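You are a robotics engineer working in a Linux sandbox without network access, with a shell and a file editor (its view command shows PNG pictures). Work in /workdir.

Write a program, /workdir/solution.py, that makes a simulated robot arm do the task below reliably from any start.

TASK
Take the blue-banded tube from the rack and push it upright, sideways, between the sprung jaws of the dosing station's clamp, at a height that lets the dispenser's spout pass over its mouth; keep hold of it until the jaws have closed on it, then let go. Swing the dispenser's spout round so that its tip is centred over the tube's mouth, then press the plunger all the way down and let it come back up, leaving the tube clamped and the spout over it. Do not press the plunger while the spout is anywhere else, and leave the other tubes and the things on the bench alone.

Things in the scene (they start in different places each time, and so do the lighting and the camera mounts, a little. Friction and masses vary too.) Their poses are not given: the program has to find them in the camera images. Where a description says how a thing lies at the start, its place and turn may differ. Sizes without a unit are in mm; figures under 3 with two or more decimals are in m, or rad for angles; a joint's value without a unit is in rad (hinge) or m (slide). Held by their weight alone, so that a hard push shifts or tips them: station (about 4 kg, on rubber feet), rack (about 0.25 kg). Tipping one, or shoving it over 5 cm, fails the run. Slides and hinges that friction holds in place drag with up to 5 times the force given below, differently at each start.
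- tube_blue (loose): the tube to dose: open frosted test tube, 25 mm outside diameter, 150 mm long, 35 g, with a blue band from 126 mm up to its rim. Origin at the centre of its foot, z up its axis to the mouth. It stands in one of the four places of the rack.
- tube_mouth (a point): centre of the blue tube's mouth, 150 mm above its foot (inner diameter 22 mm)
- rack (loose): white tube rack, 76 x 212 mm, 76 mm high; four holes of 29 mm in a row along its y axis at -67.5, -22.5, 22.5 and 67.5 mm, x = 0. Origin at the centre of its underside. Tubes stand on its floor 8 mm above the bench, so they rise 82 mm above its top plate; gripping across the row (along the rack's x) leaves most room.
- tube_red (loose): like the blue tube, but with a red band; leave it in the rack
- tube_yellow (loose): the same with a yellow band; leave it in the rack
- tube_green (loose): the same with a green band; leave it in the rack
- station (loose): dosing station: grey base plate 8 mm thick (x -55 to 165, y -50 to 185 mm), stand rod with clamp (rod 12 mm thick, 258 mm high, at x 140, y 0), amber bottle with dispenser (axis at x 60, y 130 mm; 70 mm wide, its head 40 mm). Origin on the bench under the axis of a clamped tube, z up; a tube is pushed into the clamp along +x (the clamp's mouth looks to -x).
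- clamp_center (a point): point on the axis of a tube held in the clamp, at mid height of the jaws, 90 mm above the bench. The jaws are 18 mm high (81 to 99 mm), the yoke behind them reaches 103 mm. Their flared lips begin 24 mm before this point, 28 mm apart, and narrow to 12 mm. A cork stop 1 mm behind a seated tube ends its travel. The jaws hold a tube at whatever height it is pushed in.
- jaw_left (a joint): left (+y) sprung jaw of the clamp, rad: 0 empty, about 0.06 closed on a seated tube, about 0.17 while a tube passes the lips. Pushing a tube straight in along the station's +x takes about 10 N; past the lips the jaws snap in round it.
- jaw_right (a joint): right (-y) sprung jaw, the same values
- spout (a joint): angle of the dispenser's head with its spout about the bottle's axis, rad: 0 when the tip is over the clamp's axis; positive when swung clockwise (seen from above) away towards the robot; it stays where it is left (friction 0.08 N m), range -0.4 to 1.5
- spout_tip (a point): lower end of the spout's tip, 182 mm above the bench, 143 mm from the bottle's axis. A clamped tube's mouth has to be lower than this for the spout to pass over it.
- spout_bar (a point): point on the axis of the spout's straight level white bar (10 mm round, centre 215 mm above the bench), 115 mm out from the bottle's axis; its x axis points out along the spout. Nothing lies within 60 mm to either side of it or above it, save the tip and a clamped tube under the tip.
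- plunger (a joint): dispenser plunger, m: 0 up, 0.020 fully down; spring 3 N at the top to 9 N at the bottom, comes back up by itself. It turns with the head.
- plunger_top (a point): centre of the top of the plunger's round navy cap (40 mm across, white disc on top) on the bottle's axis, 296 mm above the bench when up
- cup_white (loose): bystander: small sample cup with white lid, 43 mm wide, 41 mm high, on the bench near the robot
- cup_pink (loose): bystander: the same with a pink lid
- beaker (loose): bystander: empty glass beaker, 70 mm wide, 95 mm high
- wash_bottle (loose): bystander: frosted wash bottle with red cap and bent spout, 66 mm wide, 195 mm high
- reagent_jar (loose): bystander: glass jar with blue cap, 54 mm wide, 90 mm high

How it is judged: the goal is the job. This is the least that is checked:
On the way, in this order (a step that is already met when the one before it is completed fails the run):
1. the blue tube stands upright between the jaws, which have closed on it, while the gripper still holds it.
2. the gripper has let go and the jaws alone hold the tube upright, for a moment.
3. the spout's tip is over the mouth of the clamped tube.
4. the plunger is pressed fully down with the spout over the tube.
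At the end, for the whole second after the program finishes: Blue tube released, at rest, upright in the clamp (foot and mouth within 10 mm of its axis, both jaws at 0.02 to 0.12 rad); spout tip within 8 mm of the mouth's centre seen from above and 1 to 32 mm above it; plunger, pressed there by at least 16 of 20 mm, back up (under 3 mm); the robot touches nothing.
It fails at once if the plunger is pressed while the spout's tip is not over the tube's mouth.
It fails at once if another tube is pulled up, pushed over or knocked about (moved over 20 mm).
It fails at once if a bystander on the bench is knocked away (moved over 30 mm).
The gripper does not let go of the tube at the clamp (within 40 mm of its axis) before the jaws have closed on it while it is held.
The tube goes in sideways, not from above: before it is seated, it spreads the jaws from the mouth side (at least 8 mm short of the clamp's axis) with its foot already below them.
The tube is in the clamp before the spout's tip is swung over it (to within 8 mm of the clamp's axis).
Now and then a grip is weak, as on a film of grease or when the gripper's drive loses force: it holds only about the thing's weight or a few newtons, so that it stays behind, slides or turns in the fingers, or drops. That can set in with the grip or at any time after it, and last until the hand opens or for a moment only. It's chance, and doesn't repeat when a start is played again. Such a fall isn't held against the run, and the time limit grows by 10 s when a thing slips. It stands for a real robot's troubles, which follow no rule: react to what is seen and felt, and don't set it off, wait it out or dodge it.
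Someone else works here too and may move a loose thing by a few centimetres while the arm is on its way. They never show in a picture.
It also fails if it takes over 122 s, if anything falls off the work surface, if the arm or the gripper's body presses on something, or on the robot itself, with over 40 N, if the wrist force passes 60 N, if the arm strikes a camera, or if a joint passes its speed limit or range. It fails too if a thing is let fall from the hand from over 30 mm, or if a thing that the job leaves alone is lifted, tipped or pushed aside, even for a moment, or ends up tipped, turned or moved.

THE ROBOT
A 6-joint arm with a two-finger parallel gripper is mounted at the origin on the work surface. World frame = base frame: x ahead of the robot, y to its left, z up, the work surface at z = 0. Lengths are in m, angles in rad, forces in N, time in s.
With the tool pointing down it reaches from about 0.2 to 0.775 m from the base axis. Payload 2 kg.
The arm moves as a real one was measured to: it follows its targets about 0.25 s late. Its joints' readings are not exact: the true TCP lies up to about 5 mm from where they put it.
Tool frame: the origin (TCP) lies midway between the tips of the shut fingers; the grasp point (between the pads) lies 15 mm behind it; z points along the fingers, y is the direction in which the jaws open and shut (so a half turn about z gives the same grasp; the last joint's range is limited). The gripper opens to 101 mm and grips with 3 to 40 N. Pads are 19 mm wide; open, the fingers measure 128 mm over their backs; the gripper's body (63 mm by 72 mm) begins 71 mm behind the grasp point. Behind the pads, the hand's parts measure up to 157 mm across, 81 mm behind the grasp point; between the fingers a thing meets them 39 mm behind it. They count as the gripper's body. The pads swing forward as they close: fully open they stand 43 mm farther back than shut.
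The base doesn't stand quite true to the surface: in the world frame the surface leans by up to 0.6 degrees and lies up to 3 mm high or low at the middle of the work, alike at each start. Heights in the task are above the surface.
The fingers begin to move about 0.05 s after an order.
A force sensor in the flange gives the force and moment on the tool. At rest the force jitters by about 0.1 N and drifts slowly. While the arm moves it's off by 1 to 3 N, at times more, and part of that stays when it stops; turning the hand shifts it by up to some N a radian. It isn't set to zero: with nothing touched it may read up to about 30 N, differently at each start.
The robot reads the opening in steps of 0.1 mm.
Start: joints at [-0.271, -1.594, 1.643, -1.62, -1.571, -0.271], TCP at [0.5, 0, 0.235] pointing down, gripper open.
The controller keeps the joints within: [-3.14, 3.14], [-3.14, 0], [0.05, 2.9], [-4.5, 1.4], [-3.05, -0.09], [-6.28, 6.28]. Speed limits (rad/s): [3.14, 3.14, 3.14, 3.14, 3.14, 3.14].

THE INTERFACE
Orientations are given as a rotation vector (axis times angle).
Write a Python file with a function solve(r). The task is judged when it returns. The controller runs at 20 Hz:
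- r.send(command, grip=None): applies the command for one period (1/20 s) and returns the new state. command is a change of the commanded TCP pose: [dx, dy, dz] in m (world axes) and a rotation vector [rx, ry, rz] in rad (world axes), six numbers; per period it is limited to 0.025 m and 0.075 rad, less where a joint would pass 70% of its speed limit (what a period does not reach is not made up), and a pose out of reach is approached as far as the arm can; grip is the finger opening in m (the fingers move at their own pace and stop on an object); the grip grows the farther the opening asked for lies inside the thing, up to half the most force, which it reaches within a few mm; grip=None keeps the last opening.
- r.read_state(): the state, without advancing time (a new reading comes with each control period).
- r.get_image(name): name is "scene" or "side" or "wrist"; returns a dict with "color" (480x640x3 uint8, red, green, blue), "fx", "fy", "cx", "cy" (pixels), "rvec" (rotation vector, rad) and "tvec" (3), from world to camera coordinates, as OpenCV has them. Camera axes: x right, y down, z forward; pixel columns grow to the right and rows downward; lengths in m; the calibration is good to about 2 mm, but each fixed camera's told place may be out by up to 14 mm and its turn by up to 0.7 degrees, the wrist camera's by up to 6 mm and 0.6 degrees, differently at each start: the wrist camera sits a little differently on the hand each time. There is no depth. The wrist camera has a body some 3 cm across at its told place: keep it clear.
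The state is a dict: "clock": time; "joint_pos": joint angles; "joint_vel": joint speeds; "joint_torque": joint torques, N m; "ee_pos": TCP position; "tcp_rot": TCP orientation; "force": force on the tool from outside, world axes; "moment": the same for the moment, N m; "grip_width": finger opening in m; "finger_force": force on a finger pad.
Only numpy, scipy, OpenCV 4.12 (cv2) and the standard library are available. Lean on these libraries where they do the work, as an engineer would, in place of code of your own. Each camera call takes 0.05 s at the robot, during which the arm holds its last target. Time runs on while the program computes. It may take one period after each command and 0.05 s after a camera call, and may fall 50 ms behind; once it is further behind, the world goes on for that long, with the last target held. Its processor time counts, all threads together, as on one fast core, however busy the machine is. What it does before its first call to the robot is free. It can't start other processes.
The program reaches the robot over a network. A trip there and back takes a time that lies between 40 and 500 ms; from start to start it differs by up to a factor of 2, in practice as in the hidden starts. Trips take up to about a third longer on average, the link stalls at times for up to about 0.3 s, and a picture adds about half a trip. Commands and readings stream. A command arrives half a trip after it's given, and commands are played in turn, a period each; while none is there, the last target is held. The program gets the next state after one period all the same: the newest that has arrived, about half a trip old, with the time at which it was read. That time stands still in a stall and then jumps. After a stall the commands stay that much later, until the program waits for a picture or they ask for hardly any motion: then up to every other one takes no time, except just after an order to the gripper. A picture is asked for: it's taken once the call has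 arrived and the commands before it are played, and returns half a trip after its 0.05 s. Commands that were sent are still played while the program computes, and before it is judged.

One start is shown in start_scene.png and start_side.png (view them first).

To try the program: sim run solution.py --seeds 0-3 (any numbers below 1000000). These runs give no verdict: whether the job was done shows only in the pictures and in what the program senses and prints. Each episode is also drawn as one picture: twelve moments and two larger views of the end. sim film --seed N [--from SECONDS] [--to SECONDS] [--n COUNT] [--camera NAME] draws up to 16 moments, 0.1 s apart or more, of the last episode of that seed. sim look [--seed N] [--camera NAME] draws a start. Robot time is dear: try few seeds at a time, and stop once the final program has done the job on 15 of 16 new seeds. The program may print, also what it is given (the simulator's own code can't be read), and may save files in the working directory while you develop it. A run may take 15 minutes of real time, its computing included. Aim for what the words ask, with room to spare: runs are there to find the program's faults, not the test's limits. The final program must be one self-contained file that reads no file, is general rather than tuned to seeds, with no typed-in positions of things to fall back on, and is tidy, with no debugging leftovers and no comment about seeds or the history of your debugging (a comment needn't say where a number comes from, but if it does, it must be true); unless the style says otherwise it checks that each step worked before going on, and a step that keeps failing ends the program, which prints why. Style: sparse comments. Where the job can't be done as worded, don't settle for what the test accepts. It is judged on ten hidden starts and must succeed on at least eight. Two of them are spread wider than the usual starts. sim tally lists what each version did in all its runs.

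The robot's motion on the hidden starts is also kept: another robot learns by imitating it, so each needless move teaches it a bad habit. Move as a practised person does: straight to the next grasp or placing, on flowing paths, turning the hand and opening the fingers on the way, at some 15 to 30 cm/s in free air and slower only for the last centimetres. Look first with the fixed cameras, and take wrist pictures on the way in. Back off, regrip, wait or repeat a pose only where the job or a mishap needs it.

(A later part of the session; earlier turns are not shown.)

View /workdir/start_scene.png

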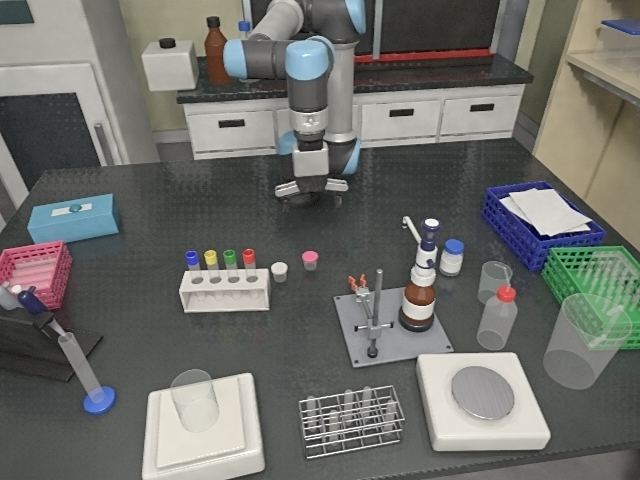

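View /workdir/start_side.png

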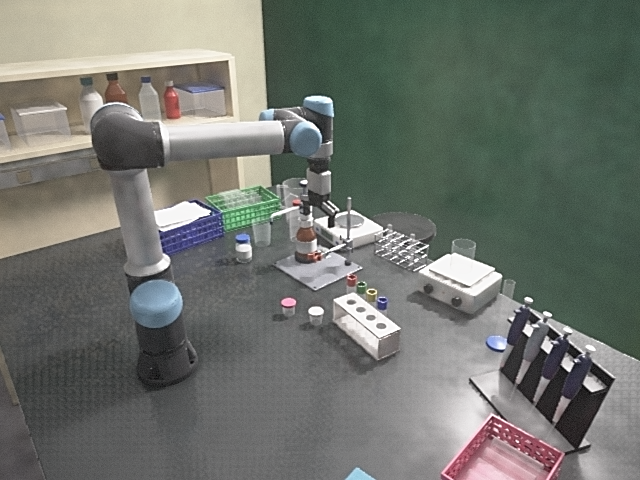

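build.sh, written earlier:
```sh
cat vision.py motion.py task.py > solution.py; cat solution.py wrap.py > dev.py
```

```bash
cd /workdir && cat vision.py motion.py
```

```bash
cd /workdir && cat task.py; cat build.sh wrap.py inject.py; cat mode.txt
```

```text
"""Clamp the blue tube at the dosing station, swing the spout over it and dose once."""
import itertools

import cv2
import numpy as np
from scipy.spatial.transform import Rotation as Rot

cv2.setNumThreads(1)

DT = 0.05
UP = np.array([0.0, 0.0, 1.0])
HUES = {"blue": (238, 22), "yellow": (50, 16), "green": (122, 32), "red": (358, 12),
        "orange": (11, 13), "amber": (19, 14)}

TUBE_RADIUS, TUBE_LENGTH, BAND = 0.0125, 0.150, 0.024
RACK_TOP, RACK_MOUTH, PITCH = 0.076, 0.158, 0.045
PLATE = np.array([[-0.055, -0.05], [0.165, -0.05], [0.165, 0.185], [-0.055, 0.185]])
JAW = np.array([[-0.023, 0.014], [-0.0105, 0.0062], [-0.0005, 0.0138], [0.0105, 0.0073],
                [0.0115, 0.0108], [-0.0005, 0.0178], [-0.0107, 0.0103], [-0.021, 0.017]])
PINS = np.array([[0.029, 0.009, 0.105], [0.029, -0.009, 0.105]])
BOTTLE = np.array([0.060, 0.130, 0.0])
ROD = np.array([0.140, 0.0, 0.0])
SPOUT_HOME = np.arctan2(-BOTTLE[1], -BOTTLE[0])
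BAR_HEIGHT, BAR_REACH, TIP_REACH, PLUNGER_TOP = 0.215, 0.115, 0.143, 0.296

# The wrist camera's told mount, and edges of the hand's +y half at OPEN (tool frame).
MOUNT_POS = np.array([0.08464, -0.01155, -0.17396])
MOUNT_ROT = Rot.from_rotvec([-0.29632, -0.29876, 1.54954])
OPEN = 0.050
HAND_EDGES = 1e-3 * np.array([
    [[9.3, 28.9, -9.2], [9.6, 36.5, -9.1]], [[9.7, 37.8, -11.2], [10.0, 37.4, -40.0]],
    [[12.4, 37.3, -62.0], [11.6, 18.0, -92.5]], [[8.6, 5.8, -90.0], [5.5, 19.9, -63.8]],
    [[15.7, 25.2, -100.0], [15.7, 28.5, -108.9]], [[21.4, -2.0, -105.3], [21.2, 4.8, -105.4]],
    [[7.5, 34.3, -97.8], [9.1, 52.3, -67.0]], [[6.9, 40.0, -38.0], [6.8, 44.4, -47.1]]])


class Failure(Exception):
    pass


# ---------------------------------------------------------------- geometry

def norm(v):
    return np.linalg.norm(v, axis=-1)


def unit(v):
    return v / np.maximum(norm(v), 1e-9)[..., None]


def wrap(a):
    return (a + np.pi) % (2 * np.pi) - np.pi


def heading(a):
    return np.stack([np.cos(a), np.sin(a), np.zeros_like(a)], -1)


def bearing(v):
    return np.arctan2(v[1], v[0])


def place(frame, pts):
    """Points of a thing in the world; a frame is (x, y, z, yaw), or a stack of such."""
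    frame, pts = np.asarray(frame), np.asarray(pts, float)
    if frame.ndim > 1:
        frame = frame[:, None]
    ahead = heading(frame[..., 3])
    return frame[..., :3] + pts[..., :1] * ahead + pts[..., 1:2] * np.cross(UP, ahead) + pts[..., 2:] * UP


def turned(yaw, vectors):
    return place([0, 0, 0, yaw], vectors)


def grid(*axes):
    return np.stack(np.meshgrid(*axes), -1).reshape(-1, len(axes))


def span(half, step):
    return np.linspace(-half, half, 2 * round(half / step) + 1)


def sample(segments, n):
    """n points and their tangents on each segment."""
    a, b = np.moveaxis(np.asarray(segments, float), 1, 0)
    pts = a[:, None] + np.linspace(0.06, 0.94, n)[:, None] * (b - a)[:, None]
    return pts.reshape(-1, 3), np.repeat(unit(b - a), n, axis=0)


def polygon(corners, z):
    pts = np.c_[corners, np.full(len(corners), z)]
    return np.stack([np.roll(pts, 1, axis=0), pts], 1)


def spout_point(station, angle, reach, z):
    return place(station, BOTTLE + reach * heading(SPOUT_HOME - angle) + z * UP)


# ---------------------------------------------------------------- pictures

def pick(img, uv):
    where = uv.reshape(-1, uv.shape[-2], 2).astype(np.float32)
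    return cv2.remap(img, where, None, cv2.INTER_LINEAR, borderValue=np.nan).reshape(uv.shape[:-1])


def normals(uv, ahead):
    return unit(ahead - uv)[..., ::-1] * [1, -1]


class View:
    def __init__(self, shot):
        self.rgb = cv2.GaussianBlur(shot["color"].astype(np.float32), (0, 0), 0.8)
        self.light = cv2.log(cv2.cvtColor(self.rgb, cv2.COLOR_RGB2GRAY) + 8)
        self.hue, self.sat, value = cv2.split(cv2.cvtColor(self.rgb, cv2.COLOR_RGB2HSV))
        self.chroma = self.sat * value
        self.f = np.array([shot["fx"], shot["fy"]])
        self.c = np.array([shot["cx"], shot["cy"]])
        self.axes = Rot.from_rotvec(shot["rvec"]).as_matrix().T
        self.pos = -self.axes @ shot["tvec"]

    def remount(self, error):
        """Correct a wrist view for the camera's mounting error and note the tool's pose."""
        self.tool_axes = self.axes @ MOUNT_ROT.inv().as_matrix()
        self.tool_pos = self.pos - self.tool_axes @ MOUNT_POS
        self.pos = self.pos + self.tool_axes @ error[:3]
        self.axes = self.axes @ Rot.from_rotvec(error[3:]).as_matrix()

    def pixels(self, q):
        return q[..., :2] / np.maximum(q[..., 2:], 1e-3) * self.f + self.c

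    def project(self, pts):
        return self.pixels((pts - self.pos) @ self.axes)

    def ray(self, uv):
        q = (uv - self.c) / self.f
        return np.concatenate([q, np.ones_like(q[..., :1])], -1) @ self.axes.T

    def on_level(self, uv, z):
        d = self.ray(uv)
        return self.pos + d * (z - self.pos[2]) / d[..., 2:]

    def tint(self, colour):
        hue, width = HUES[colour]
        return self.chroma * ((np.abs(np.abs(self.hue - hue) - 180) > 180 - width) & (self.sat > 0.16))

    def excess(self, channel):
        """How far one colour channel stands out of the other two."""
        lean = np.full((1, 3), -0.5)
        lean[0, channel] = 1
        return cv2.transform(self.rgb, lean) / 100

    def blobs(self, colour, z, smallest, largest):
        """Patches of a colour and size within the robot's reach, taken to lie at height z."""
        mask = cv2.morphologyEx((self.tint(colour) > 10).astype(np.uint8), cv2.MORPH_CLOSE, np.ones((3, 3)))
        stats = cv2.connectedComponentsWithStats(mask)[2][1:]
        pts = self.on_level(stats[:, :2] + (stats[:, 2:4] - 1) / 2, z)
        size = np.sqrt(stats[:, 2] * stats[:, 3]) * ((pts - self.pos) @ self.axes[:, 2]) / self.f[0]
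        return pts[(size > smallest) & (size < largest) & (norm(pts[:, :2]) < 0.95) & (pts[:, 0] > 0)]

    def edges(self, img, floor, pts, tangents):
        """Model edges for fit_edges; img rises to the left of each tangent as pictured."""
        return img, floor, self.project(pts), self.project(pts + 1e-3 * tangents)


def contrast(img, bright, dark, full):
    return np.clip(np.nan_to_num(pick(img, bright) - pick(img, dark)) / full, -0.5, 1)


def nearest_edges(img, floor, uv, across, reach):
    s = np.arange(-reach - 2, reach + 2.1, 0.5)
    profile = pick(img, uv[:, None] + s[:, None] * across[:, None])
    rise = np.nan_to_num(profile[:, 4:] - profile[:, :-4])
    s, lo, mid, hi = s[3:-3], rise[:, :-2], rise[:, 1:-1], rise[:, 2:]
    peak = (mid >= lo) & (mid > hi)
    best = np.argmax(peak * np.minimum(mid, 5 * floor) * (1 - 0.6 * (s / (reach + 1)) ** 2), axis=1)
    lo, mid, hi, peak = (a[np.arange(len(uv)), best] for a in (lo, mid, hi, peak))
    weight = np.clip(mid / floor - 1, 0, 1) * peak
    offset = s[best] + 0.25 * (hi - lo) / np.maximum(2 * mid - lo - hi, 1e-6)
    return np.where(weight > 0, offset, 0), weight


def fit_edges(model, start, sigma, reaches, prior=None):
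    """Robust Gauss-Newton fit of model(x) to picture edges; returns x and the edge points matched."""
    x, sigma = np.array(start, float), np.array(sigma, float)
    prior = x.copy() if prior is None else prior
    for reach in reaches:
        parts = model(x)
        across = [normals(uv, ahead) for _, _, uv, ahead in parts]
        found = [nearest_edges(*p[:3], n, reach) for p, n in zip(parts, across)]
        offset, weight = (np.concatenate(a) for a in zip(*found))
        across, uv = np.vstack(across), np.vstack([p[2] for p in parts])
        moved = [np.vstack([p[2] for p in model(x + 1e-4 * d)]) - uv for d in np.diag(sigma)]
        jac = 1e4 * np.clip((np.array(moved) * across).sum(-1).T, -0.1, 0.1)
        step = np.zeros(len(x))
        for _ in range(6):
            w = weight / (1 + ((offset - jac @ step) / max(0.7, reach / 4)) ** 2)
            step = np.linalg.solve(jac.T @ (w[:, None] * jac) + np.eye(len(x)),
                                   jac.T @ (w * offset) + (prior - x) / sigma)
        x += step * sigma
    return x, (weight > 0.3) & (np.abs(offset - jac @ step) < 1.5)


# ---------------------------------------------------------------- finding things

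def mount_error(view):
    """The wrist camera's shift and turn on the hand, from where it sees the open fingers."""
    pts, tangents = sample(np.vstack([HAND_EDGES, HAND_EDGES[:, ::-1] * [1, -1, 1]]), 8)

    def model(error):
        axes = (MOUNT_ROT * Rot.from_rotvec(error[3:])).as_matrix()
        uv, ahead = (view.pixels((p - MOUNT_POS - error[:3]) @ axes) for p in (pts, pts + 1e-3 * tangents))
        return [(view.light, 0.06, uv, ahead)]

    across = normals(*model(np.zeros(6))[0][2:])
    shifts = grid(span(0.007, 0.001), span(0.007, 0.001), span(0.006, 0.002))
    uv = view.pixels((pts - MOUNT_POS - shifts[:, None]) @ MOUNT_ROT.as_matrix())
    best = shifts[contrast(view.light, uv + 4 * across, uv - 4 * across, 0.4).mean(1).argmax()]
    error, matched = fit_edges(model, np.r_[best, 0, 0, 0], [0.003] * 3 + [0.004] * 3, [8, 5, 4, 3], np.zeros(6))
    return error if matched.mean() > 0.4 else None


def find_row(view):
    """The rack as a frame under the blue tube, and the other tubes' places along its y axis."""
    z = RACK_MOUTH - BAND / 2
    others = [view.blobs(colour, z, 0.010, 0.05) for colour in ("red", "yellow", "green")]
    best, least = None, 0.020
    for blue in view.blobs("blue", z, 0.014, 0.05):
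        near = [[p for p in blobs if norm(p - blue) < 0.16] + [None] for blobs in others]
        for combo in itertools.product(*near):
            pts = np.array([blue] + [p for p in combo if p is not None])[:, :2]
            if len(pts) < 3:
                continue
            along = np.linalg.svd(pts - pts.mean(0))[2][0]
            along *= np.sign(along[1])
            slots = np.round((pts - pts[0]) @ along / PITCH)
            feet = pts - PITCH * slots[:, None] * along
            cost = norm(feet - feet.mean(0)).max() + 0.008 * (4 - len(pts))
            if len(set(slots)) == len(pts) and np.ptp(slots) <= 3 and cost < least:
                possible = np.arange(slots.max() - 3, slots.min() + 4)
                best = np.r_[feet.mean(0), 0, bearing(along) - np.pi / 2], PITCH * possible[possible != 0]
                least = cost
    return best


def band_outline(view, mouth, axis):
    """Points and tangents on the blue band's outline, for an axis pointing out of the mouth.

    In order: 16 on the rim's outside, 16 on its inside, 8 on the band's lower end, 8 on its
    sides and 6 on the lower end's inside. The radii are as they show in pictures.
    """
    sight = unit(view.pos - mouth)
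    near = unit(sight - (sight @ axis) * axis)
    aside = np.cross(axis, near)
    facing = 1 if sight @ axis > 0 else -1

    def arc(side, half, n, radius, depth, sense):
        turn = np.linspace(-half, half, n)[:, None]
        out = side * facing * (np.cos(turn) * near + np.sin(turn) * aside)
        return mouth + radius * out - depth * axis, sense * facing * np.cross(axis, out)

    out = np.repeat([aside, -aside], 4, axis=0)
    sides = mouth + 0.0129 * out - np.tile(np.linspace(0.004, 0.020, 4), 2)[:, None] * axis, np.cross(sight, out)
    parts = [arc(-1, 1.5, 16, 0.0129, 0, 1), arc(1, 1.1, 16, 0.0113, 0, -1),
             arc(1, 1.0, 8, 0.0131, BAND, 1), sides, arc(-1, 0.6, 6, 0.0121, BAND, -1)]
    return tuple(np.vstack(p) for p in zip(*parts))


def band_edges(view, blue, mouth, axis, see_through):
    pts, tangents = band_outline(view, mouth, axis)
    shown = np.r_[:40, 48:54] if see_through else np.r_[:16, 32:48]
    return view.edges(blue, 0.04, pts[shown], tangents[shown])


def looks_through(view, mouth, axis):
    return unit(view.pos - mouth) @ axis > 0.78


def body_outline(view, mouth, axis):
    """Points and tangents on the outline of the tube's frosted sides and blunt foot."""
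    sight = unit(view.pos - mouth + TUBE_LENGTH * axis)
    centre = mouth - (TUBE_LENGTH - TUBE_RADIUS + 0.007 * (sight @ axis) ** 2) * axis
    aside = unit(np.cross(axis, sight))
    turn = np.linspace(0.3, np.pi - 0.3, 12)[:, None]
    out = np.cos(turn) * aside + np.sin(turn) * np.cross(aside, sight)
    up = np.linspace(0.005, 0.10, 8)[:, None] * axis
    out = np.vstack([out, np.repeat([aside, -aside], 8, axis=0)])
    return centre + 0.0131 * out + np.vstack([np.zeros((12, 3)), up, up]), np.cross(sight, out)


def search_mouth(view, blue, mouths, axis):
    """The likeliest of many places of the blue tube's mouth."""
    middle = mouths.mean(0)
    _, _, uv, ahead = band_edges(view, blue, middle, axis, looks_through(view, middle, axis))
    across = 2 * normals(uv, ahead)
    depth = (np.vstack([middle, mouths]) - view.pos) @ view.axes[:, 2]
    uv = view.project(mouths)[:, None] + (uv - view.project(middle)) * (depth[0] / depth[1:, None, None])
    score = contrast(blue, uv + across, uv - across, 0.25).mean(1)
    return mouths[score.argmax()]


def fit_rack(view, rack):
    """Refine the rack's frame in a wrist view; None if the blue tube isn't seen near it."""
    blobs = view.blobs("blue", RACK_MOUTH - BAND / 2, 0.020, 0.045)
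    blobs = blobs[norm(blobs[:, :2] - rack[:2]) < 0.10]
    if not len(blobs):
        return None
    blob = blobs[norm(blobs[:, :2] - rack[:2]).argmin()]
    blue = view.excess(2)
    mouth = search_mouth(view, blue, blob + grid(span(0.006, 0.001), span(0.006, 0.001), [BAND / 2]), UP)
    pts, tangents = sample([[[0.036, -0.08, RACK_TOP], [0.036, 0.08, RACK_TOP]],
                            [[-0.036, 0.08, RACK_TOP], [-0.036, -0.08, RACK_TOP]]], 24)
    frames = grid([mouth[0]], [mouth[1]], [0], rack[3] + span(0.6, 0.03))
    inside, outside = (view.project(place(frames, pts * [k, 1, 1])) for k in (0.85, 1.15))
    frame = frames[contrast(view.light, inside, outside, 0.4).mean(1).argmax()]
    outlined = np.sign(pts[:, 0]) * ((view.pos - frame[:3]) @ heading(frame[3])) < 0.028
    pts, tangents = pts[outlined], tangents[outlined]

    def model(x):
        rim, rim_tangents = band_outline(view, place(x, [x[4], 0, RACK_MOUTH]), UP)
        return [view.edges(blue, 0.04, rim[:32], rim_tangents[:32]),
                view.edges(view.light, 0.1, place(x, pts), turned(x[3], tangents))]

    x, matched = fit_edges(model, np.r_[frame, 0], [0.01, 0.01, 0.005, 0.1, 0.001], [5, 4, 3, 3])
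    return x[:4] if matched[:32].mean() > 0.5 else None


def search_station(view, frames):
    """The likeliest of many frames of the station, by its plate's outline and orange jaws."""
    pts, tangents = sample(polygon(PLATE, 0.008), 10)
    inward = 0.005 * np.cross(UP, tangents)
    jaws = grid([-0.02, -0.005, 0.008], [-0.012, 0.012], [0.095])
    orange = cv2.dilate(np.minimum(view.tint("orange") / 30, 1), np.ones((3, 3)))
    inside, outside, jaws = (view.project(place(frames, p)) for p in (pts + inward, pts - inward, jaws))
    score = contrast(view.light, inside, outside, 0.2).mean(1) + 0.6 * np.nan_to_num(pick(orange, jaws)).mean(1)
    return score.max(), frames[score.argmax()]


def find_station(view):
    found = []
    for bottle in view.blobs("amber", 0.105, 0.03, 0.10):
        frames = grid(bottle[0] + span(0.024, 0.006), bottle[1] + span(0.018, 0.006), [0], span(1.5, 0.05))
        frames[:, :3] = place(frames, -BOTTLE)[:, 0]
        found.append(search_station(view, frames))
    score, frame = max(found, key=lambda f: f[0], default=(0, None))
    return frame if score > 0.55 else None


def fit_station(view, guess, empty):
    """Refine the station's frame in a wrist view; None if it isn't seen near the guess.

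    The plate's outline and the brass pins are used, and the jaws while they are empty. The plate
    may lie a little aside of the clamp, as the bench leans.
    """
    plate, plate_tangents = sample(polygon(PLATE, 0.008), 20)
    out = heading(np.tile(np.linspace(0, 2 * np.pi, 8, endpoint=False), 2))
    pins, pin_tangents = np.repeat(PINS, 8, axis=0) + 0.0032 * out, np.cross(UP, out)
    jaws, jaw_tangents = sample(np.vstack([polygon(JAW, 0.099), polygon(JAW[::-1] * [1, -1], 0.099)]), 3)
    red = view.excess(0)
    for reach, turn in ((0.012, 0.1), (0.066, 0.35)):
        frames = guess + grid(span(reach, 0.006), span(reach, 0.006), [0], span(turn, 0.05))
        frame = search_station(view, frames)[1]
        facing = ((view.pos - place(frame, jaws)) * turned(frame[3], np.cross(jaw_tangents, UP))).sum(1) > 0
        marks, mark_tangents = pins, pin_tangents
        if empty:
            marks, mark_tangents = np.vstack([pins, jaws - 0.018 * facing[:, None] * UP]), np.vstack([pin_tangents, jaw_tangents])

        def model(x):
            return [view.edges(view.light, 0.04, place(x, plate) + np.r_[x[4:], 0], turned(x[3], plate_tangents)),
                    view.edges(red, 0.03, place(x, marks), turned(x[3], mark_tangents))]

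        x, matched = fit_edges(model, np.r_[frame, 0, 0], [0.01, 0.01, 0.002 if empty else 0.0002, 0.05, 0.0015, 0.0015],
                               [10, 6, 4, 3, 3])
        sides, marked = matched[:80].reshape(2, 2, -1).sum((0, 2)), matched[80:].mean()
        if sides.min() >= 12 and (marked > 0.25 or not empty) or sides.sum() >= 15 and marked > 0.45:
            return x[:4]
    return None


def spout_scores(view, station, angles):
    """How well a bright bar shows at each angle of the spout."""
    frames = np.c_[np.tile(place(station, BOTTLE), (len(angles), 1)), station[3] + SPOUT_HOME - angles]
    axis = place(frames, grid(np.linspace(0.05, 0.13, 17), [0], [BAR_HEIGHT]))
    aside = 0.009 * unit(np.cross(heading(frames[:, 3])[:, None], view.pos - axis))
    return np.minimum(*(contrast(view.light, view.project(axis), view.project(axis + s), 0.4)
                        for s in (aside, -aside))).mean(1)


def fit_spout(view, station):
    """The spout's angle in a wrist view, or None."""
    angles = np.arange(-0.45, 1.56, 0.015)
    reach = np.linspace(0.06, 0.128, 24)[:, None]

    def model(x):
        out = heading(station[3] + SPOUT_HOME - x[0])
        axis = place(station, BOTTLE + BAR_HEIGHT * UP) + reach * out
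        aside = 0.005 * unit(np.cross(out, view.pos - axis))
        return [view.edges(view.light, 0.06, axis + s * aside, s * out) for s in (1, -1)]

    x, matched = fit_edges(model, [angles[spout_scores(view, station, angles).argmax()]], [0.05], [6, 4, 3])
    return x[0] if matched.reshape(2, -1).sum(1).min() >= 5 else None


def fit_tube(view, mouths, axes, sigma, lean=1e-4):
    """The blue tube's mouth and axis, or None; the axes are tried in turn until one fits well.

    sigma is how far the mouth may shift along the tool's axes, lean how far the axis may turn
    about the tool's y axis.
    """
    blue = view.excess(2)
    best, most = None, 0.4
    for axis in axes:
        start = search_mouth(view, blue, mouths, axis)
        see_through = looks_through(view, start, axis)

        def tube(x):
            return start + view.tool_axes @ x[:3], unit(axis + x[3] * np.cross(view.tool_axes[:, 1], axis))

        def band(x):
            return [band_edges(view, blue, *tube(x), see_through)]

        def whole(x):
            return band(x) + [view.edges(view.light, 0.04, *body_outline(view, *tube(x)))]

        x = fit_edges(band, np.zeros(4), [*sigma, lean], [6, 4, 3])[0]
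        x, matched = fit_edges(whole, x, [*sigma, lean], [10, 6, 4, 3], np.zeros(4))
        if matched[:-28].mean() > most:
            best, most = tube(x), matched[:-28].mean()
        if most > 0.7:
            break
    return best


def find_lying_tube(view, near, level):
    """Mouth and axis of the blue tube lying near a point; level(p) is its axis's height at p."""
    blobs = view.blobs("blue", level(near), 0.017, 0.045)
    blobs = blobs[norm((blobs - near)[:, :2]) < 0.25]
    if not len(blobs):
        return None
    band = blobs[norm(blobs - near).argmin()]
    band = view.on_level(view.project(band), level(band))

    axes = heading(np.arange(0, 2 * np.pi, 0.02))
    line = band - np.linspace(0.016, 0.125, 22)[:, None] * axes[:, None]
    aside = unit(np.cross(axes[:, None], view.pos - line))
    steps = np.array([[contrast(view.light, view.project(line + (side * 0.010 + shift) * aside),
                                view.project(line + (side * 0.016 + shift) * aside), 0.12).mean(1)
                       for side in (1, -1)] for shift in (-0.002, 0, 0.002)])
    axis = axes[steps.min(1).max(0).argmax()]
    return band + BAND / 2 * axis, axis


def fit_lying_tube(views, mouth, axis):
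    """Refine a lying tube's mouth and axis over several views; None if it isn't there."""
    blues = [view.excess(2) for view in views]

    def tube(x):
        return mouth + x[:3], unit(axis + x[3] * np.cross(UP, axis) + x[4] * UP)

    def model(x):
        return ([band_edges(view, blue, *tube(x), False) for view, blue in zip(views, blues)]
                + [view.edges(view.light, 0.03, *body_outline(view, *tube(x))) for view in views])

    rise = 0.002 * (len(views) - 1) + 1e-4
    x, matched = fit_edges(model, np.zeros(5), [0.01, 0.01, rise, 0.05, 10 * rise], [14, 9, 6, 4, 3])
    bands, bodies = (part.reshape(len(views), -1) for part in np.split(matched, [32 * len(views)]))
    return tube(x) if bands.mean(1).min() > 0.3 and bodies[:, 12:].mean(1).min() > 0.35 else None


def find_cups(view, z):
    """Round lids of the sample cups' size, taken to lie at height z."""
    radius = 0.0215 * view.f[0] / (view.pos[2] - z)
    grey = cv2.cvtColor(view.rgb.astype(np.uint8), cv2.COLOR_RGB2GRAY)
    circles = cv2.HoughCircles(grey, cv2.HOUGH_GRADIENT_ALT, 1.5, radius, param1=100, param2=0.8,
                               minRadius=int(0.75 * radius), maxRadius=int(1.2 * radius))
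    return [] if circles is None else view.on_level(circles[0, :, :2], z)


# ---------------------------------------------------------------- motion

def tool_turn(pose):
    """A pose is (x, y, z, yaw, pitch, roll); with all angles 0 the tool points down, its x ahead."""
    return Rot.from_euler("ZYX", [pose[3], pose[4], pose[5] + np.pi])


def pose_at(pos, yaw, pitch=0.0, roll=0.0):
    return np.r_[pos, yaw, pitch, roll]


def rounded(points, radius):
    """A dense path through the points, with its corners cut by up to radius."""
    path = [points[0]]
    t = np.linspace(0, 1, 12)[:, None]
    for i in range(1, len(points) - 1):
        corner = points[i]
        ends = []
        for j in (i - 1, i + 1):
            share = 1.0 if j in (0, len(points) - 1) else 0.5
            ends.append(corner + (points[j] - corner) * min(share, radius[i - 1] / max(norm((points[j] - corner)[:3]), 1e-9)))
        path.extend((1 - t) ** 2 * ends[0] + 2 * t * (1 - t) * corner + t ** 2 * ends[1])
    return np.array(path + [points[-1]])


class Arm:
    SCALE = np.array([1, 1, 1, 0.19, 0.3, 0.3])   # metres of path that a radian counts for
    ACCELERATION = 0.7

    def __init__(self, robot):
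        self.robot = robot
        self.state = robot.read_state()
        self.pose = pose_at(self.at, bearing(Rot.from_rotvec(self.state["tcp_rot"]).apply([1, 0, 0])))
        self.opening = None
        self.history = [self.state]

    @property
    def at(self):
        return np.asarray(self.state["ee_pos"])

    @property
    def width(self):
        return self.state["grip_width"]

    def mean(self, key, n=2):
        return np.mean([s[key] for s in self.history[-n:]], axis=0)

    def step(self, pose=None):
        pose = self.pose if pose is None else pose
        turn = (tool_turn(pose) * tool_turn(self.pose).inv()).as_rotvec()
        self.state = self.robot.send(np.r_[pose[:3] - self.pose[:3], turn], self.opening)
        self.pose = np.array(pose)
        self.history.append(self.state)

    def hold(self, periods):
        for _ in range(periods):
            self.step()

    def move(self, *poses, speed=0.25, radius=0.03, slow=(0.0, 0.0), start=(0.0, 0.0), watch=None):
        """Run through the poses. slow and start are (length, speed) of the path's last and first
        stretch. watch is called each period and ends the move, with False, by returning true."""
        path = rounded(np.array([self.pose, *poses]), np.broadcast_to(radius, len(poses) - 1))
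        length = np.r_[0, np.cumsum(norm(np.diff(path * self.SCALE, axis=0)))]
        if length[-1] < 1e-5:
            return True
        s = np.linspace(0, length[-1], int(length[-1] / 0.001) + 3)
        dense = np.stack([np.interp(s, length, column) for column in path.T], 1)
        bend = np.pad(norm(np.diff(dense * self.SCALE, 2, axis=0)) / s[1] ** 2, 1)
        limit = np.minimum(speed, np.sqrt(2 * self.ACCELERATION / np.maximum(np.convolve(bend, np.ones(9) / 9)[4:-4], 1e-6)))
        limit[s > s[-1] - slow[0]] = slow[1]
        limit[s < start[0]] = start[1]
        limit[[0, -1]] = 0
        v = np.sqrt((limit ** 2 + 2 * self.ACCELERATION * np.abs(s[:, None] - s)).min(1))
        t = np.r_[0, np.cumsum(2 * s[1] / (v[1:] + v[:-1]))]
        for now in np.linspace(0, t[-1], int(t[-1] / DT) + 2)[1:]:
            self.step(np.array([np.interp(now, t, column) for column in dense.T]))
            if watch and watch():
                return False
        return True

    def settle(self, within=0.0007, watch=None):
        """Let the arm catch up with its target, or come to rest against something."""
        for n in range(30):
            recent = self.history[-5:]
            still = n > 9 and recent[-1]["clock"] - recent[0]["clock"] > 0.12 and norm(self.at - recent[0]["ee_pos"]) < 2e-4
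            if norm(self.at - self.pose[:3]) < within or still:
                break
            self.step()
            if watch and watch():
                return False
        return True
```

```text


# ---------------------------------------------------------------- the job

GRASP_DEPTH = 0.045     # TCP below the tube's mouth
CLAMPED_MOUTH = 0.169   # leaves the foot 11 mm over the plate and the mouth 13 mm under the tip
JAW_HEIGHT = 0.090
CARRIED_FOOT = 0.130    # clears the rack even if the tube has slid to the fingertips
CUP_HEIGHT = 0.041
SQUEEZE = 0.015
JAW_LEVER = 0.27        # force sensor to the jaws


class Lost(Exception):
    """The tube is not in the hand."""


class Loose(Exception):
    """The tube is in the hand, but needs a new grip."""


def distances(path, points):
    along = sample(np.stack([path[:-1], path[1:]], 1), 30)[0]
    return norm((along[:, None] - points)[..., :2]).min(0)


def local(frame, pts):
    return turned(-frame[3], pts - frame[:3])


class Job:
    def __init__(self, robot):
        self.robot = robot
        self.arm = Arm(robot)
        self.mount = None
        self.held = None    # the tube's mouth and axis in the tool frame

    def say(self, text):
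        print(f"{self.arm.state['clock']:5.1f} s  {text}")

    # ---- looking

    def fixed_views(self):
        return [View(self.robot.get_image(name)) for name in ("scene", "side")]

    def wrist_view(self):
        for _ in range(3):
            view = View(self.robot.get_image("wrist"))
            if self.mount is None:
                self.mount = mount_error(view)
            if self.mount is not None:
                view.remount(self.mount)
                return view
        raise Failure("the wrist camera doesn't make out the fingers")

    def look(self, find, error):
        for _ in range(3):
            found = find(self.wrist_view())
            if found is not None:
                return found
        raise error

    def survey(self):
        for _ in range(3):
            self.first_views = self.fixed_views()
            rows = {view: row for view in self.first_views if (row := find_row(view))}
            stations = {view: frame for view in self.first_views if (frame := find_station(view)) is not None}
            if rows and stations:
                break
        else:
            raise Failure("the fixed cameras don't find the " + ("station" if rows else "tubes in their rack"))
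        both = [view for view in rows if view in stations]
        self.same_camera = bool(both)
        self.rack, self.neighbours = rows[(both or list(rows))[0]]
        self.station = stations[(both or list(stations))[0]]
        angles = np.arange(0.3, 1.52, 0.03)
        self.spout = angles[sum(spout_scores(view, frame, angles) for view, frame in stations.items()).argmax()]

    def tube_in_hand(self, view):
        """The held tube's mouth and axis in the tool frame, or None."""
        mouth, axis = self.held
        shifts = grid(span(0.02, 0.001), span(0.001, 0.001), np.arange(-0.044, 0.012, 0.002))
        mouths = mouth + shifts @ np.array([np.cross([0, 1, 0], axis), [0, 1, 0], axis])
        axes = Rot.from_rotvec(np.outer([0, -0.25, 0.25], [0, 1, 0])).apply(axis)
        tube = fit_tube(view, view.tool_pos + mouths @ view.tool_axes.T, axes @ view.tool_axes.T, [0.005] * 3, 0.1)
        return tube and ((tube[0] - view.tool_pos) @ view.tool_axes, tube[1] @ view.tool_axes)

    def look_at_clamp(self, empty):
        def find(view):
            station = fit_station(view, self.station, empty)
            return None if station is None else (view, station)

        view, self.station = self.look(find, Failure("the wrist camera doesn't find the station"))
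        held = self.tube_in_hand(view) or self.tube_in_hand(view := self.wrist_view())
        self.arm.step()
        if held is None or self.tube_lost():
            raise Lost("the tube isn't seen in the hand")
        self.held = held
        self.say(f"DBG {self.station} held {held} ff {self.arm.state['finger_force']:.1f}")
        return view

    # ---- taking the tube

    def over_rack(self, z):
        return pose_at(place(self.rack, [0, 0, z]), self.rack[3] - np.pi / 2)

    def holding(self, frame, x, foot):
        """The pose that stands the held tube upright, x along a frame and its foot at a height."""
        mouth, axis = self.held
        pitch = np.arctan2(-axis[0], -axis[2])
        pose = pose_at(place(frame, [x, 0, foot + TUBE_LENGTH / 2]), frame[3] - np.pi / 2, pitch * (abs(pitch) > 0.04))
        pose[:3] -= tool_turn(pose).apply((mouth - TUBE_LENGTH / 2 * axis) * [1, 0, 1])
        return pose

    def way_round(self, start, end):
        """A corner, if one is needed, for a level path that keeps the held tube off its neighbours."""
        obstacles = np.vstack([place(self.rack, grid([0], self.neighbours, [0])), place(self.station, ROD)])
        margins = np.r_[np.full(len(self.neighbours), 0.039), 0.09]
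        if (distances(np.array([start[:3], end[:3]]), obstacles) > margins).all():
            return []
        corners = place(self.rack, grid([-0.11, -0.085, -0.06, 0.06, 0.085], span(0.09, 0.015), [0]))
        corners[:, 2] = start[2]

        def cost(corner):
            short = np.maximum(margins - distances(np.array([start[:3], corner, end[:3]]), obstacles), 0)
            return norm(corner - start[:3]) + norm(corner - end[:3]) + 100 * short.sum()

        corner = min(corners, key=cost)
        share = norm(corner - start[:3]) / (norm(corner - start[:3]) + norm(corner - end[:3]))
        return [np.r_[corner, start[3:] + share * (end[3:] - start[3:])]]

    def tube_lost(self):
        return self.arm.width < 0.020

    def grip_weak(self, periods):
        return all(s["finger_force"] < 8 for s in self.arm.history[-periods:])

    def over_hole(self):
        return norm((self.arm.pose[:3] - self.rack[:3])[:2]) < 0.002

    def grip_sound(self):
        return not self.grip_weak(1) and self.held[0][2] < -0.022

    def carry(self, *poses, give_up=lambda: False, **how):
        if not self.arm.move(*poses, watch=lambda: self.tube_lost() or give_up(), **how):
            raise Lost("the tube left the fingers") if self.tube_lost() else Loose("the grip has gone weak")

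    def close_on_tube(self):
        arm = self.arm
        for _ in range(2):
            arm.opening = SQUEEZE
            for _ in range(30):
                arm.step()
                if arm.state["finger_force"] > 10 or self.tube_lost():
                    break
            if not 0.020 < arm.width < 0.029:
                raise Lost("the fingers missed the tube")
            if arm.state["finger_force"] > 10:
                return
            self.say("the grip is weak; gripping again")
            arm.opening = 0.04
            arm.hold(8)
        raise Failure("the fingers don't grip firmly")

    def approach_rack(self):
        arm = self.arm
        way = [self.over_rack(0.24)]
        if distances(np.array([arm.pose, way[0]])[:, :3], place(self.station, [ROD]))[0] < 0.10:
            high = self.over_rack(0.30)
            way = [np.r_[(0.8 * arm.pose + 0.2 * high)[:2], high[2], arm.pose[3:]], high]
        arm.opening = OPEN
        arm.move(*way, self.over_rack(0.20), radius=0.06 / len(way))
        coarse = self.rack
        self.rack = self.look(lambda view: fit_rack(view, coarse), Failure("the wrist camera doesn't find the blue tube"))
        if self.same_camera:    # it is out by much the same at the station
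            self.station[:2] += (self.rack - coarse)[:2]
        self.station[2] = self.rack[2]

    def take_from_rack(self):
        arm = self.arm
        arm.opening = OPEN
        lead = [self.over_rack(0.170)] if arm.pose[2] > self.rack[2] + 0.175 else []
        arm.move(*lead, self.over_rack(RACK_MOUTH - GRASP_DEPTH), speed=0.18, slow=(0.015, 0.08), radius=0.02)
        mouths = place(self.rack, grid(span(0.015, 0.001), span(0.03, 0.001), [RACK_MOUTH]))
        tube = fit_tube(self.wrist_view(), mouths, [UP], [0.005, 0.005, 0.001])
        self.say(f"DBG rack {self.rack} {tube and local(self.rack, tube[0])}")
        if tube is None or norm(local(self.rack, tube[0])[:2]) > 0.006:
            raise Lost("the tube isn't between the fingers")
        self.close_on_tube()
        self.held = np.array([0, 0, -GRASP_DEPTH]), np.array([0, 0, -1.0])
        self.carry_to_clamp()

    def carry_to_clamp(self):
        top, end = self.over_rack(CARRIED_FOOT + TUBE_LENGTH - GRASP_DEPTH), self.holding(self.station, -0.085, CARRIED_FOOT)
        corner = self.way_round(top, end)
        self.carry(top, *corner, end, self.before_clamp(), radius=[0.02] + [0.05] * (len(corner) + 1),
                   give_up=lambda: self.grip_weak(2 if self.over_hole() else 12))

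    def grip_anew(self):
        """Stand the tube in its hole and take it afresh, unless the grip only flagged for a moment."""
        arm = self.arm
        still_in_hole = self.over_hole()
        if not still_in_hole:
            top = self.holding(self.rack, 0, CARRIED_FOOT)
            start = np.r_[arm.pose[:2], max(top[2], arm.pose[2]), arm.pose[3:]]
            self.carry(start, *self.way_round(start, top), top, speed=0.2, radius=0.04)
        arm.settle(0.005, self.tube_lost)
        held = None if self.tube_lost() else self.tube_in_hand(self.wrist_view())
        if held is None:
            raise Lost("the tube left the fingers")
        self.held = held
        if still_in_hole and self.grip_sound() and held[0][2] < -0.035:
            return self.carry_to_clamp()
        entry = self.holding(self.rack, 0, RACK_TOP + 0.012)
        if arm.pose[2] > entry[2]:
            self.carry(entry, speed=0.12)
            arm.settle(0.002)
        rest = arm.mean("force", 3)[2]
        if not arm.move(self.holding(self.rack, 0, 0.011), speed=0.08, start=(0.03, 0.03),
                        watch=lambda: arm.mean("force")[2] - rest > 5):
            arm.move(np.r_[arm.at, arm.pose[3:]])
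            if arm.at[2] > self.holding(self.rack, 0, 0.03)[2]:
                raise Failure("the tube doesn't go back into its hole")
        arm.hold(6)
        arm.opening = OPEN
        arm.hold(4)
        self.take_from_rack()

    # ---- a fallen tube

    def lying_height(self, point):
        x, y, _ = local(self.station, point)
        on_plate = PLATE[0, 0] < x < PLATE[2, 0] and PLATE[0, 1] < y < PLATE[2, 1]
        return self.station[2] + TUBE_RADIUS + 0.008 * on_plate

    def clearance(self, pose, cups):
        """Least gap between the hand and the things around it; negative if the pose is out of reach."""
        balls = np.array([[0, y, z, radius] for y, z, radius in (
            (0.028, -0.02, 0.014), (-0.028, -0.02, 0.014), (0.035, -0.07, 0.022), (-0.035, -0.07, 0.022),
            (0, -0.125, 0.045), (0, -0.19, 0.045), (0, -0.26, 0.055), (0, -0.333, 0.07))] + [[*MOUNT_POS, 0.022]])
        centres = pose[:3] + tool_turn(pose).apply(balls[:, :3])
        if not 0.24 < norm(centres[-2, :2]) < 0.82:
            return -1.0
        spout = local(self.station, spout_point(self.station, self.spout, TIP_REACH, 0))
        rods = [(self.rack, [0, self.neighbours.min() - 0.02, 0], [0, self.neighbours.max() + 0.02, 0], 0.04, 0, RACK_TOP),
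                (self.rack, [0, self.neighbours.min(), 0], [0, self.neighbours.max(), 0], 0.014, 0, RACK_MOUTH),
                (self.rack, [0, 0, 0], [0, 0, 0], 0.045, 0, RACK_TOP),
                (self.station, BOTTLE, BOTTLE, 0.04, 0, PLUNGER_TOP),
                (self.station, ROD, ROD, 0.02, 0, 0.258),
                (self.station, [-0.01, 0, 0], ROD, 0.02, 0.075, 0.106),
                (self.station, BOTTLE, spout, 0.006, 0.18, 0.222)]
        rods += [(np.r_[cup[:2], self.station[2], 0], [0, 0, 0], [0, 0, 0], 0.0215, 0, CUP_HEIGHT) for cup in cups]
        gaps = []
        for frame, a, b, radius, low, high in rods:
            beside = distances(place(frame, [a, b]), centres) - radius
            z = centres[:, 2] - frame[2]
            beyond = np.maximum(low - z, z - high)
            gaps.append(np.hypot(np.maximum(beside, 0), np.maximum(beyond, 0)) - balls[:, 3])
        tips = pose[:3] + tool_turn(pose).apply(grid([-0.0095, 0.0095], [-0.033, -0.013, 0.013, 0.033], [-0.002]))
        floor = min(tip[2] - self.lying_height(tip) + TUBE_RADIUS for tip in tips)
        return min(np.min(gaps), 4 * floor)

    def find_fallen(self):
        """Where the fixed cameras see blue on the bench that wasn't there at first, else under the hand."""
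        spots = []
        for view, first in zip(self.fixed_views(), self.first_views):
            blobs = view.blobs("blue", self.station[2] + TUBE_RADIUS, 0.012, 0.05)
            before = cv2.dilate(first.tint("blue"), np.ones((3, 3)))
            spots += [p for p in blobs if pick(before, view.project(p[None]))[0] < 8]
        spot = min(spots, key=lambda p: norm(p - self.arm.at), default=self.arm.at)
        if not 0.25 < norm(spot[:2]) < 0.74:
            raise Failure("the fallen tube lies out of reach")
        return spot

    def take_from_bench(self, spot):
        """Take the lying tube with the hand leaning over its mouth, so that it can be turned upright."""
        arm = self.arm
        high, yaw = self.station[2] + 0.33, self.station[3] - np.pi / 2
        arm.move(pose_at(np.r_[spot[:2], high], yaw))
        arm.settle(0.005)

        def find(view):
            tube = find_lying_tube(view, spot, self.lying_height)
            tube = tube and fit_lying_tube([view], *tube)
            return tube and (view, tube)

        above, tube = self.look(find, Lost("the wrist camera doesn't find the fallen tube"))
        cups = find_cups(above, self.station[2] + CUP_HEIGHT)

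        def grasp(lean, depth, height):
            mouth, axis = tube
            point = mouth - depth * axis
            point[2] = max(point[2], self.lying_height(point)) + 0.007 + height
            pose = pose_at(point, yaw + wrap(bearing(-axis) - yaw), -lean)
            pose[:3] += tool_turn(pose).apply([0, 0, 0.012])
            return pose

        def room(way):
            gap = min(self.clearance(grasp(*way, height), cups) for height in (0, 0.035, 0.07, 0.11))
            return min(gap, 0.012) - 0.005 * abs(way[0] - 0.8) - 0.1 * abs(way[1] - 0.028)

        way = max(grid([0.55, 0.63, 0.7, 0.8], [0.018, 0.028, 0.038]), key=room)
        self.say(f"DBG lying {tube} {room(way)} {way} {cups}")
        if room(way) < 0:
            raise Failure("the fallen tube lies where the hand can't take it")
        arm.opening = 0.04
        ready = grasp(*way, 0.06)
        arm.move(np.r_[ready[:2], high, ready[3], 0, 0], np.r_[ready[:2], 0.2, ready[3:]], ready, radius=0.08, speed=0.22)
        arm.settle(0.003)
        tube = fit_lying_tube([above, self.wrist_view()], *tube)
        self.say(f"DBG lying {tube}")
        if tube is None or room(way) < -0.003:
            raise Lost("the fallen tube has moved")
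        rest = arm.mean("force")[2]
        if not arm.move(grasp(*way, 0.03), grasp(*way, 0), speed=0.1, slow=(0.010, 0.012), radius=0.015,
                        watch=lambda: arm.mean("force")[2] - rest > 5):
            arm.move(np.r_[arm.at + 0.001 * UP, arm.pose[3:]])
        arm.settle(0.002)
        self.close_on_tube()
        turn = tool_turn(arm.pose).inv()
        self.held = turn.apply(tube[0] - arm.pose[:3]) * [1, 0, 1], unit(turn.apply(tube[1]) * [1, 0, 1])
        end = self.before_clamp()
        self.carry(np.r_[arm.pose[:2], 0.2, arm.pose[3:]], np.r_[arm.pose[:2], high, arm.pose[3], 0, 0],
                   np.r_[end[:2], high, end[3:]], end, speed=0.22, radius=0.06)

    def find_again(self):
        """After the tube has been lost: take it from the rack if it stands there, else from the bench."""
        arm = self.arm
        over_hole = norm((arm.at - self.rack[:3])[:2]) < 0.03
        arm.opening = OPEN
        if over_hole:
            if arm.pose[2] < self.rack[2] + 0.19:
                arm.move(np.r_[arm.pose[:2], self.rack[2] + 0.20, arm.pose[3:]])
            else:
                arm.move(self.over_rack(0.20))
            rack = fit_rack(self.wrist_view(), self.rack)
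            if rack is not None:
                self.rack = rack
                return self.take_from_rack()
        high = self.station[2] + 0.33
        arm.move(np.r_[arm.pose[:2], max(arm.pose[2], 0.2), arm.pose[3:]], np.r_[arm.pose[:2], high, arm.pose[3], 0, 0])
        self.take_from_bench(self.find_fallen())

    # ---- the clamp

    def askew(self):
        """Whether the tube is held at such an angle that the hand must lean far to stand it up."""
        return self.held[1][2] > -0.9

    def before_clamp(self):
        if self.askew():
            return pose_at(place(self.station, [-0.07, 0, 0.165]), self.station[3] - np.pi / 2)
        return self.holding(self.station, -0.07, 0.047)

    def in_clamp(self, x=-0.0005):
        return self.holding(self.station, x, CLAMPED_MOUTH - TUBE_LENGTH)

    def side_push(self):
        """Force on the tube along the station's x and y, from the moment, which is steadier."""
        lever = JAW_LEVER - (JAW_LEVER - 0.035) * (1 - np.cos(self.arm.pose[4]))
        return turned(-self.station[3], np.cross(UP, self.arm.mean("moment")))[:2] / lever

    def push_in(self):
        """Push the tube between the jaws; whether they have closed on it, upright."""
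        arm = self.arm
        if self.askew():
            self.carry(self.holding(self.station, -0.06, 0.047), speed=0.2)
            arm.settle(0.002)
        rest, pushes = self.side_push(), [np.zeros(2)]

        def watch():
            pushes.append(self.side_push() - rest)
            return norm(pushes[-1]) > 16 or self.grip_weak(2)

        if not (arm.move(self.in_clamp(-0.044), self.in_clamp(), speed=0.15, slow=(0.04, 0.045), radius=0.015, watch=watch)
                and arm.settle(0.002, watch)):
            arm.move(np.r_[arm.at, arm.pose[3:]])
            arm.settle(0.002)
        along = np.array(pushes)[:, 0]
        spread = np.flatnonzero(along < -2.5)
        self.mouth_height = CLAMPED_MOUTH
        self.say(f"DBG push {np.min(pushes, 0)} {np.max(pushes, 0)} {pushes[-1]}")
        if self.askew():    # the camera sees little from there: go by the jaws' snap
            return len(spread) and along[spread[0]:].max() > 0.5 and norm(pushes[-1]) < 12 and 0.020 < arm.width < 0.027
        for _ in range(3):
            view = self.look_at_clamp(empty=False)
            mouth, axis = local(self.station, view.tool_pos + view.tool_axes @ self.held[0]), view.tool_axes @ self.held[1]
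            x, y, _ = mouth - (mouth[2] - JAW_HEIGHT) * turned(-self.station[3], axis)
            self.say(f"DBG at {x:.4f} {y:.4f} {mouth[2]:.4f} {axis} {self.side_push() - rest}")
            if not len(spread) or x < -0.006 or abs(y) > 0.011 or arm.width > 0.027:
                return False
            if (abs(x) < 0.004 and abs(y) < 0.008 and norm(axis[:2]) < 0.08 and 0.155 < mouth[2] < 0.177
                    and norm(self.side_push() - rest) < 8):
                self.mouth_height = mouth[2]
                return True
            arm.move(self.in_clamp(), speed=0.04)
            arm.settle(0.001)
        return False

    def insert(self):
        arm = self.arm
        misses = 0
        for _ in range(4):
            arm.settle(0.025)
            self.look_at_clamp(empty=True)
            if not self.askew() and (misses > 1 or not self.grip_sound()):
                raise Loose("the grip on the tube is poor")
            aimed = self.station
            if self.push_in():
                return
            moved = norm((self.station - aimed)[:2]) > 0.006
            misses += not moved
            self.say("the tube isn't seated" + (": the station has moved" if moved else ""))
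            back = arm.pose.copy()
            back[:3] -= max(local(self.station, arm.at)[0] + 0.05, 0) * heading(self.station[3])
            self.carry(back, self.before_clamp(), speed=0.15, start=(0.03, 0.06), radius=0.015)
        raise Failure("the tube doesn't go into the clamp")

    def clamp_tube(self):
        self.approach_rack()
        fetch = self.take_from_rack
        for _ in range(6):
            try:
                fetch()
                return self.insert()
            except (Lost, Loose) as trouble:
                self.say(trouble)
                fetch = self.find_again if isinstance(trouble, Lost) else self.grip_anew
        raise Failure("the tube keeps getting away")

    # ---- the dispenser

    def on_bar(self, angle, z=BAR_HEIGHT - 0.014, reach=BAR_REACH):
        return pose_at(spout_point(self.station, angle, reach, z), self.station[3] + SPOUT_HOME - angle)

    def look_at_dispenser(self):
        """The station's frame, the spout's angle and the clamped tube's mouth."""
        def find(view):
            station = fit_station(view, self.station, False)
            if station is None:
                return None
            mouths = grid(span(0.010, 0.001), span(0.010, 0.001), self.mouth_height + span(0.006, 0.003))
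            angle, tube = fit_spout(view, station), fit_tube(view, place(station, mouths), [UP], [0.005, 0.005, 0.002])
            self.say(f"DBG {station} {angle} {tube and local(station, tube[0])}")
            return None if angle is None or tube is None else (station, angle, tube[0])

        return self.look(find, Failure("the wrist camera doesn't find the spout and the tube in the clamp"))

    def release(self):
        arm = self.arm
        arm.opening = 0.042
        arm.hold(2)
        arm.move(np.r_[arm.pose[:2], self.station[2] + 0.255, arm.pose[3], 0.5 * arm.pose[4:]],
                 self.on_bar(self.spout, 0.255), radius=0.07)
        station, self.spout, _ = self.look_at_dispenser()
        if norm((station - self.station)[:2]) > 0.010:
            self.station = station

    def swing(self):
        """Take the bar loosely between the fingers and lead it round."""
        arm = self.arm
        goal = 0.0
        for _ in range(3):
            arm.move(self.on_bar(self.spout, 0.235), self.on_bar(self.spout), speed=0.18, radius=0.02)
            arm.opening = 0.011
            arm.hold(4)
            play = 0.007 * np.sign(goal - self.spout)
            arm.move(*map(self.on_bar, np.linspace(self.spout, goal + play, 20)[1:]), speed=0.22, slow=(0.015, 0.06))
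            arm.hold(6)
            arm.opening = 0.028
            arm.move(self.on_bar(goal, 0.25), self.on_bar(goal, 0.30, 0.095), radius=0.05)
            self.station, self.spout, mouth = self.look_at_dispenser()
            miss = norm((spout_point(self.station, self.spout, TIP_REACH, 0) - mouth)[:2])
            goal = wrap(self.station[3] + SPOUT_HOME - bearing(mouth - place(self.station, BOTTLE)))
            self.say(f"the tip is {1000 * miss:.1f} mm from the mouth's centre")
            if miss < 0.006 and abs(goal - self.spout) * TIP_REACH < 0.0035:
                return
        raise Failure("the spout's tip doesn't come over the tube's mouth")

    def press(self):
        arm = self.arm
        top, yaw = place(self.station, BOTTLE + PLUNGER_TOP * UP), arm.pose[3]
        lean = np.clip(4 * (norm(top[:2]) - 0.70), 0, 0.3)     # far out, leaning the hand saves reach
        angles = yaw, -lean * np.cos(bearing(top) - yaw), lean * np.sin(bearing(top) - yaw)

        def over(height):
            return pose_at(top + height * UP, *angles)

        def touches(since):
            """States in which the shut fingers have felt the cap."""
            return [i for i, s in enumerate(arm.history[since:], since)
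                    if s["finger_force"] > 0.8 and norm((s["ee_pos"] - top)[:2]) < 0.015]

        def height(i):
            return arm.history[i]["ee_pos"][2]

        arm.opening, mark = 0.0, len(arm.history)
        arm.move(pose_at(spout_point(self.station, self.spout, 0.05, 0.325), *angles), over(0.029), over(-0.016),
                 speed=0.18, slow=(0.022, 0.04), radius=0.022)
        arm.settle(watch=lambda: touches(mark))
        if not touches(mark):
            raise Failure("the fingers don't feel the plunger")
        first = touches(mark)[0]
        rest = np.mean([s["force"][2] for s in arm.history[first - 4:first - 1]])
        self.say(f"DBG contact {height(first) - top[2]} lean {lean}")
        top[2] = max(height(first), min(height(first - 1) - 0.001, top[2]))
        arm.move(over(-0.020), speed=0.035)
        bottomed = not arm.move(over(-0.030), speed=0.003, watch=lambda: arm.mean("force")[2] - rest > 12)
        depth = top[2] - arm.at[2]
        arm.move(over(0.025), speed=0.15, start=(0.025, 0.07))
        arm.settle(0.004)
        self.say(f"the plunger went down {1000 * depth:.0f} mm")
        if not bottomed or depth < 0.017:
            raise Failure("the plunger didn't go all the way down")
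        if height(min(touches(mark)[-1] + 1, len(arm.history) - 1)) < top[2] - 0.004:
            raise Failure("the plunger didn't follow the fingers back up")

    def run(self):
        self.survey()
        self.clamp_tube()
        self.release()
        self.swing()
        self.press()


def solve(r):
    job = Job(r)
    try:
        job.run()
        job.say("done")
    except Failure as error:
        job.say(f"stopped: {error}")
cat vision.py motion.py task.py > solution.py; cat solution.py wrap.py > dev.py
cat dev.py inject.py > devf.py


import pickle as _pk, traceback as _tb
np.set_printoptions(precision=4,suppress=True,linewidth=170)
_solve=solve
class _Spy:
    def __init__(s,r): s.r=r;s.log=[];s.pics=[];s.cmd=np.array(r.read_state()['ee_pos'])
    def read_state(s): return s.r.read_state()
    def send(s,c,grip=None):
        st=s.r.send(c,grip);s.cmd=s.cmd+c[:3];s.log.append(dict(st,cmd=s.cmd,grip=grip));return st
    def get_image(s,n):
        p=s.r.get_image(n);s.pics.append(dict(p,name=n,s=s.r.read_state(),k=len(s.log)));return p
def solve(r):
    s=_Spy(r)
    try: _solve(s)
    except Exception: print(_tb.format_exc()[-700:])
    tag='%.4f'%np.abs(s.pics[0]['tvec']).sum()
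    print('tag',tag);_pk.dump((s.pics,s.log),open('/workdir/logs/%s.pkl'%tag,'wb'))


_MODE=open('/workdir/mode.txt').read().split()
_send=_Spy.send
def _faulty(s,c,grip=None):
    st=s.log[-1] if s.log else None
    if not hasattr(s,'n'): s.n=None;s.origin=None;s.over=False
    if st and s.origin is None and st['finger_force']>10: s.origin=st['ee_pos'].copy()
    if s.origin is not None and s.n is None and np.linalg.norm((st['ee_pos']-s.origin)[:2])>float(_MODE[1]): s.n=0
    if s.n is not None and not s.over:
        s.n+=1
        if _MODE[0]=='drop':
            if s.n<5: grip=0.029
            else: s.over=True
        if _MODE[0]=='felt':
            if grip>0.03: s.over=True
            else:
                st=dict(_send(s,c,grip));st['finger_force']=2.0;return st
    return _send(s,c,grip)
_Spy.send=_faulty
felt -1
```

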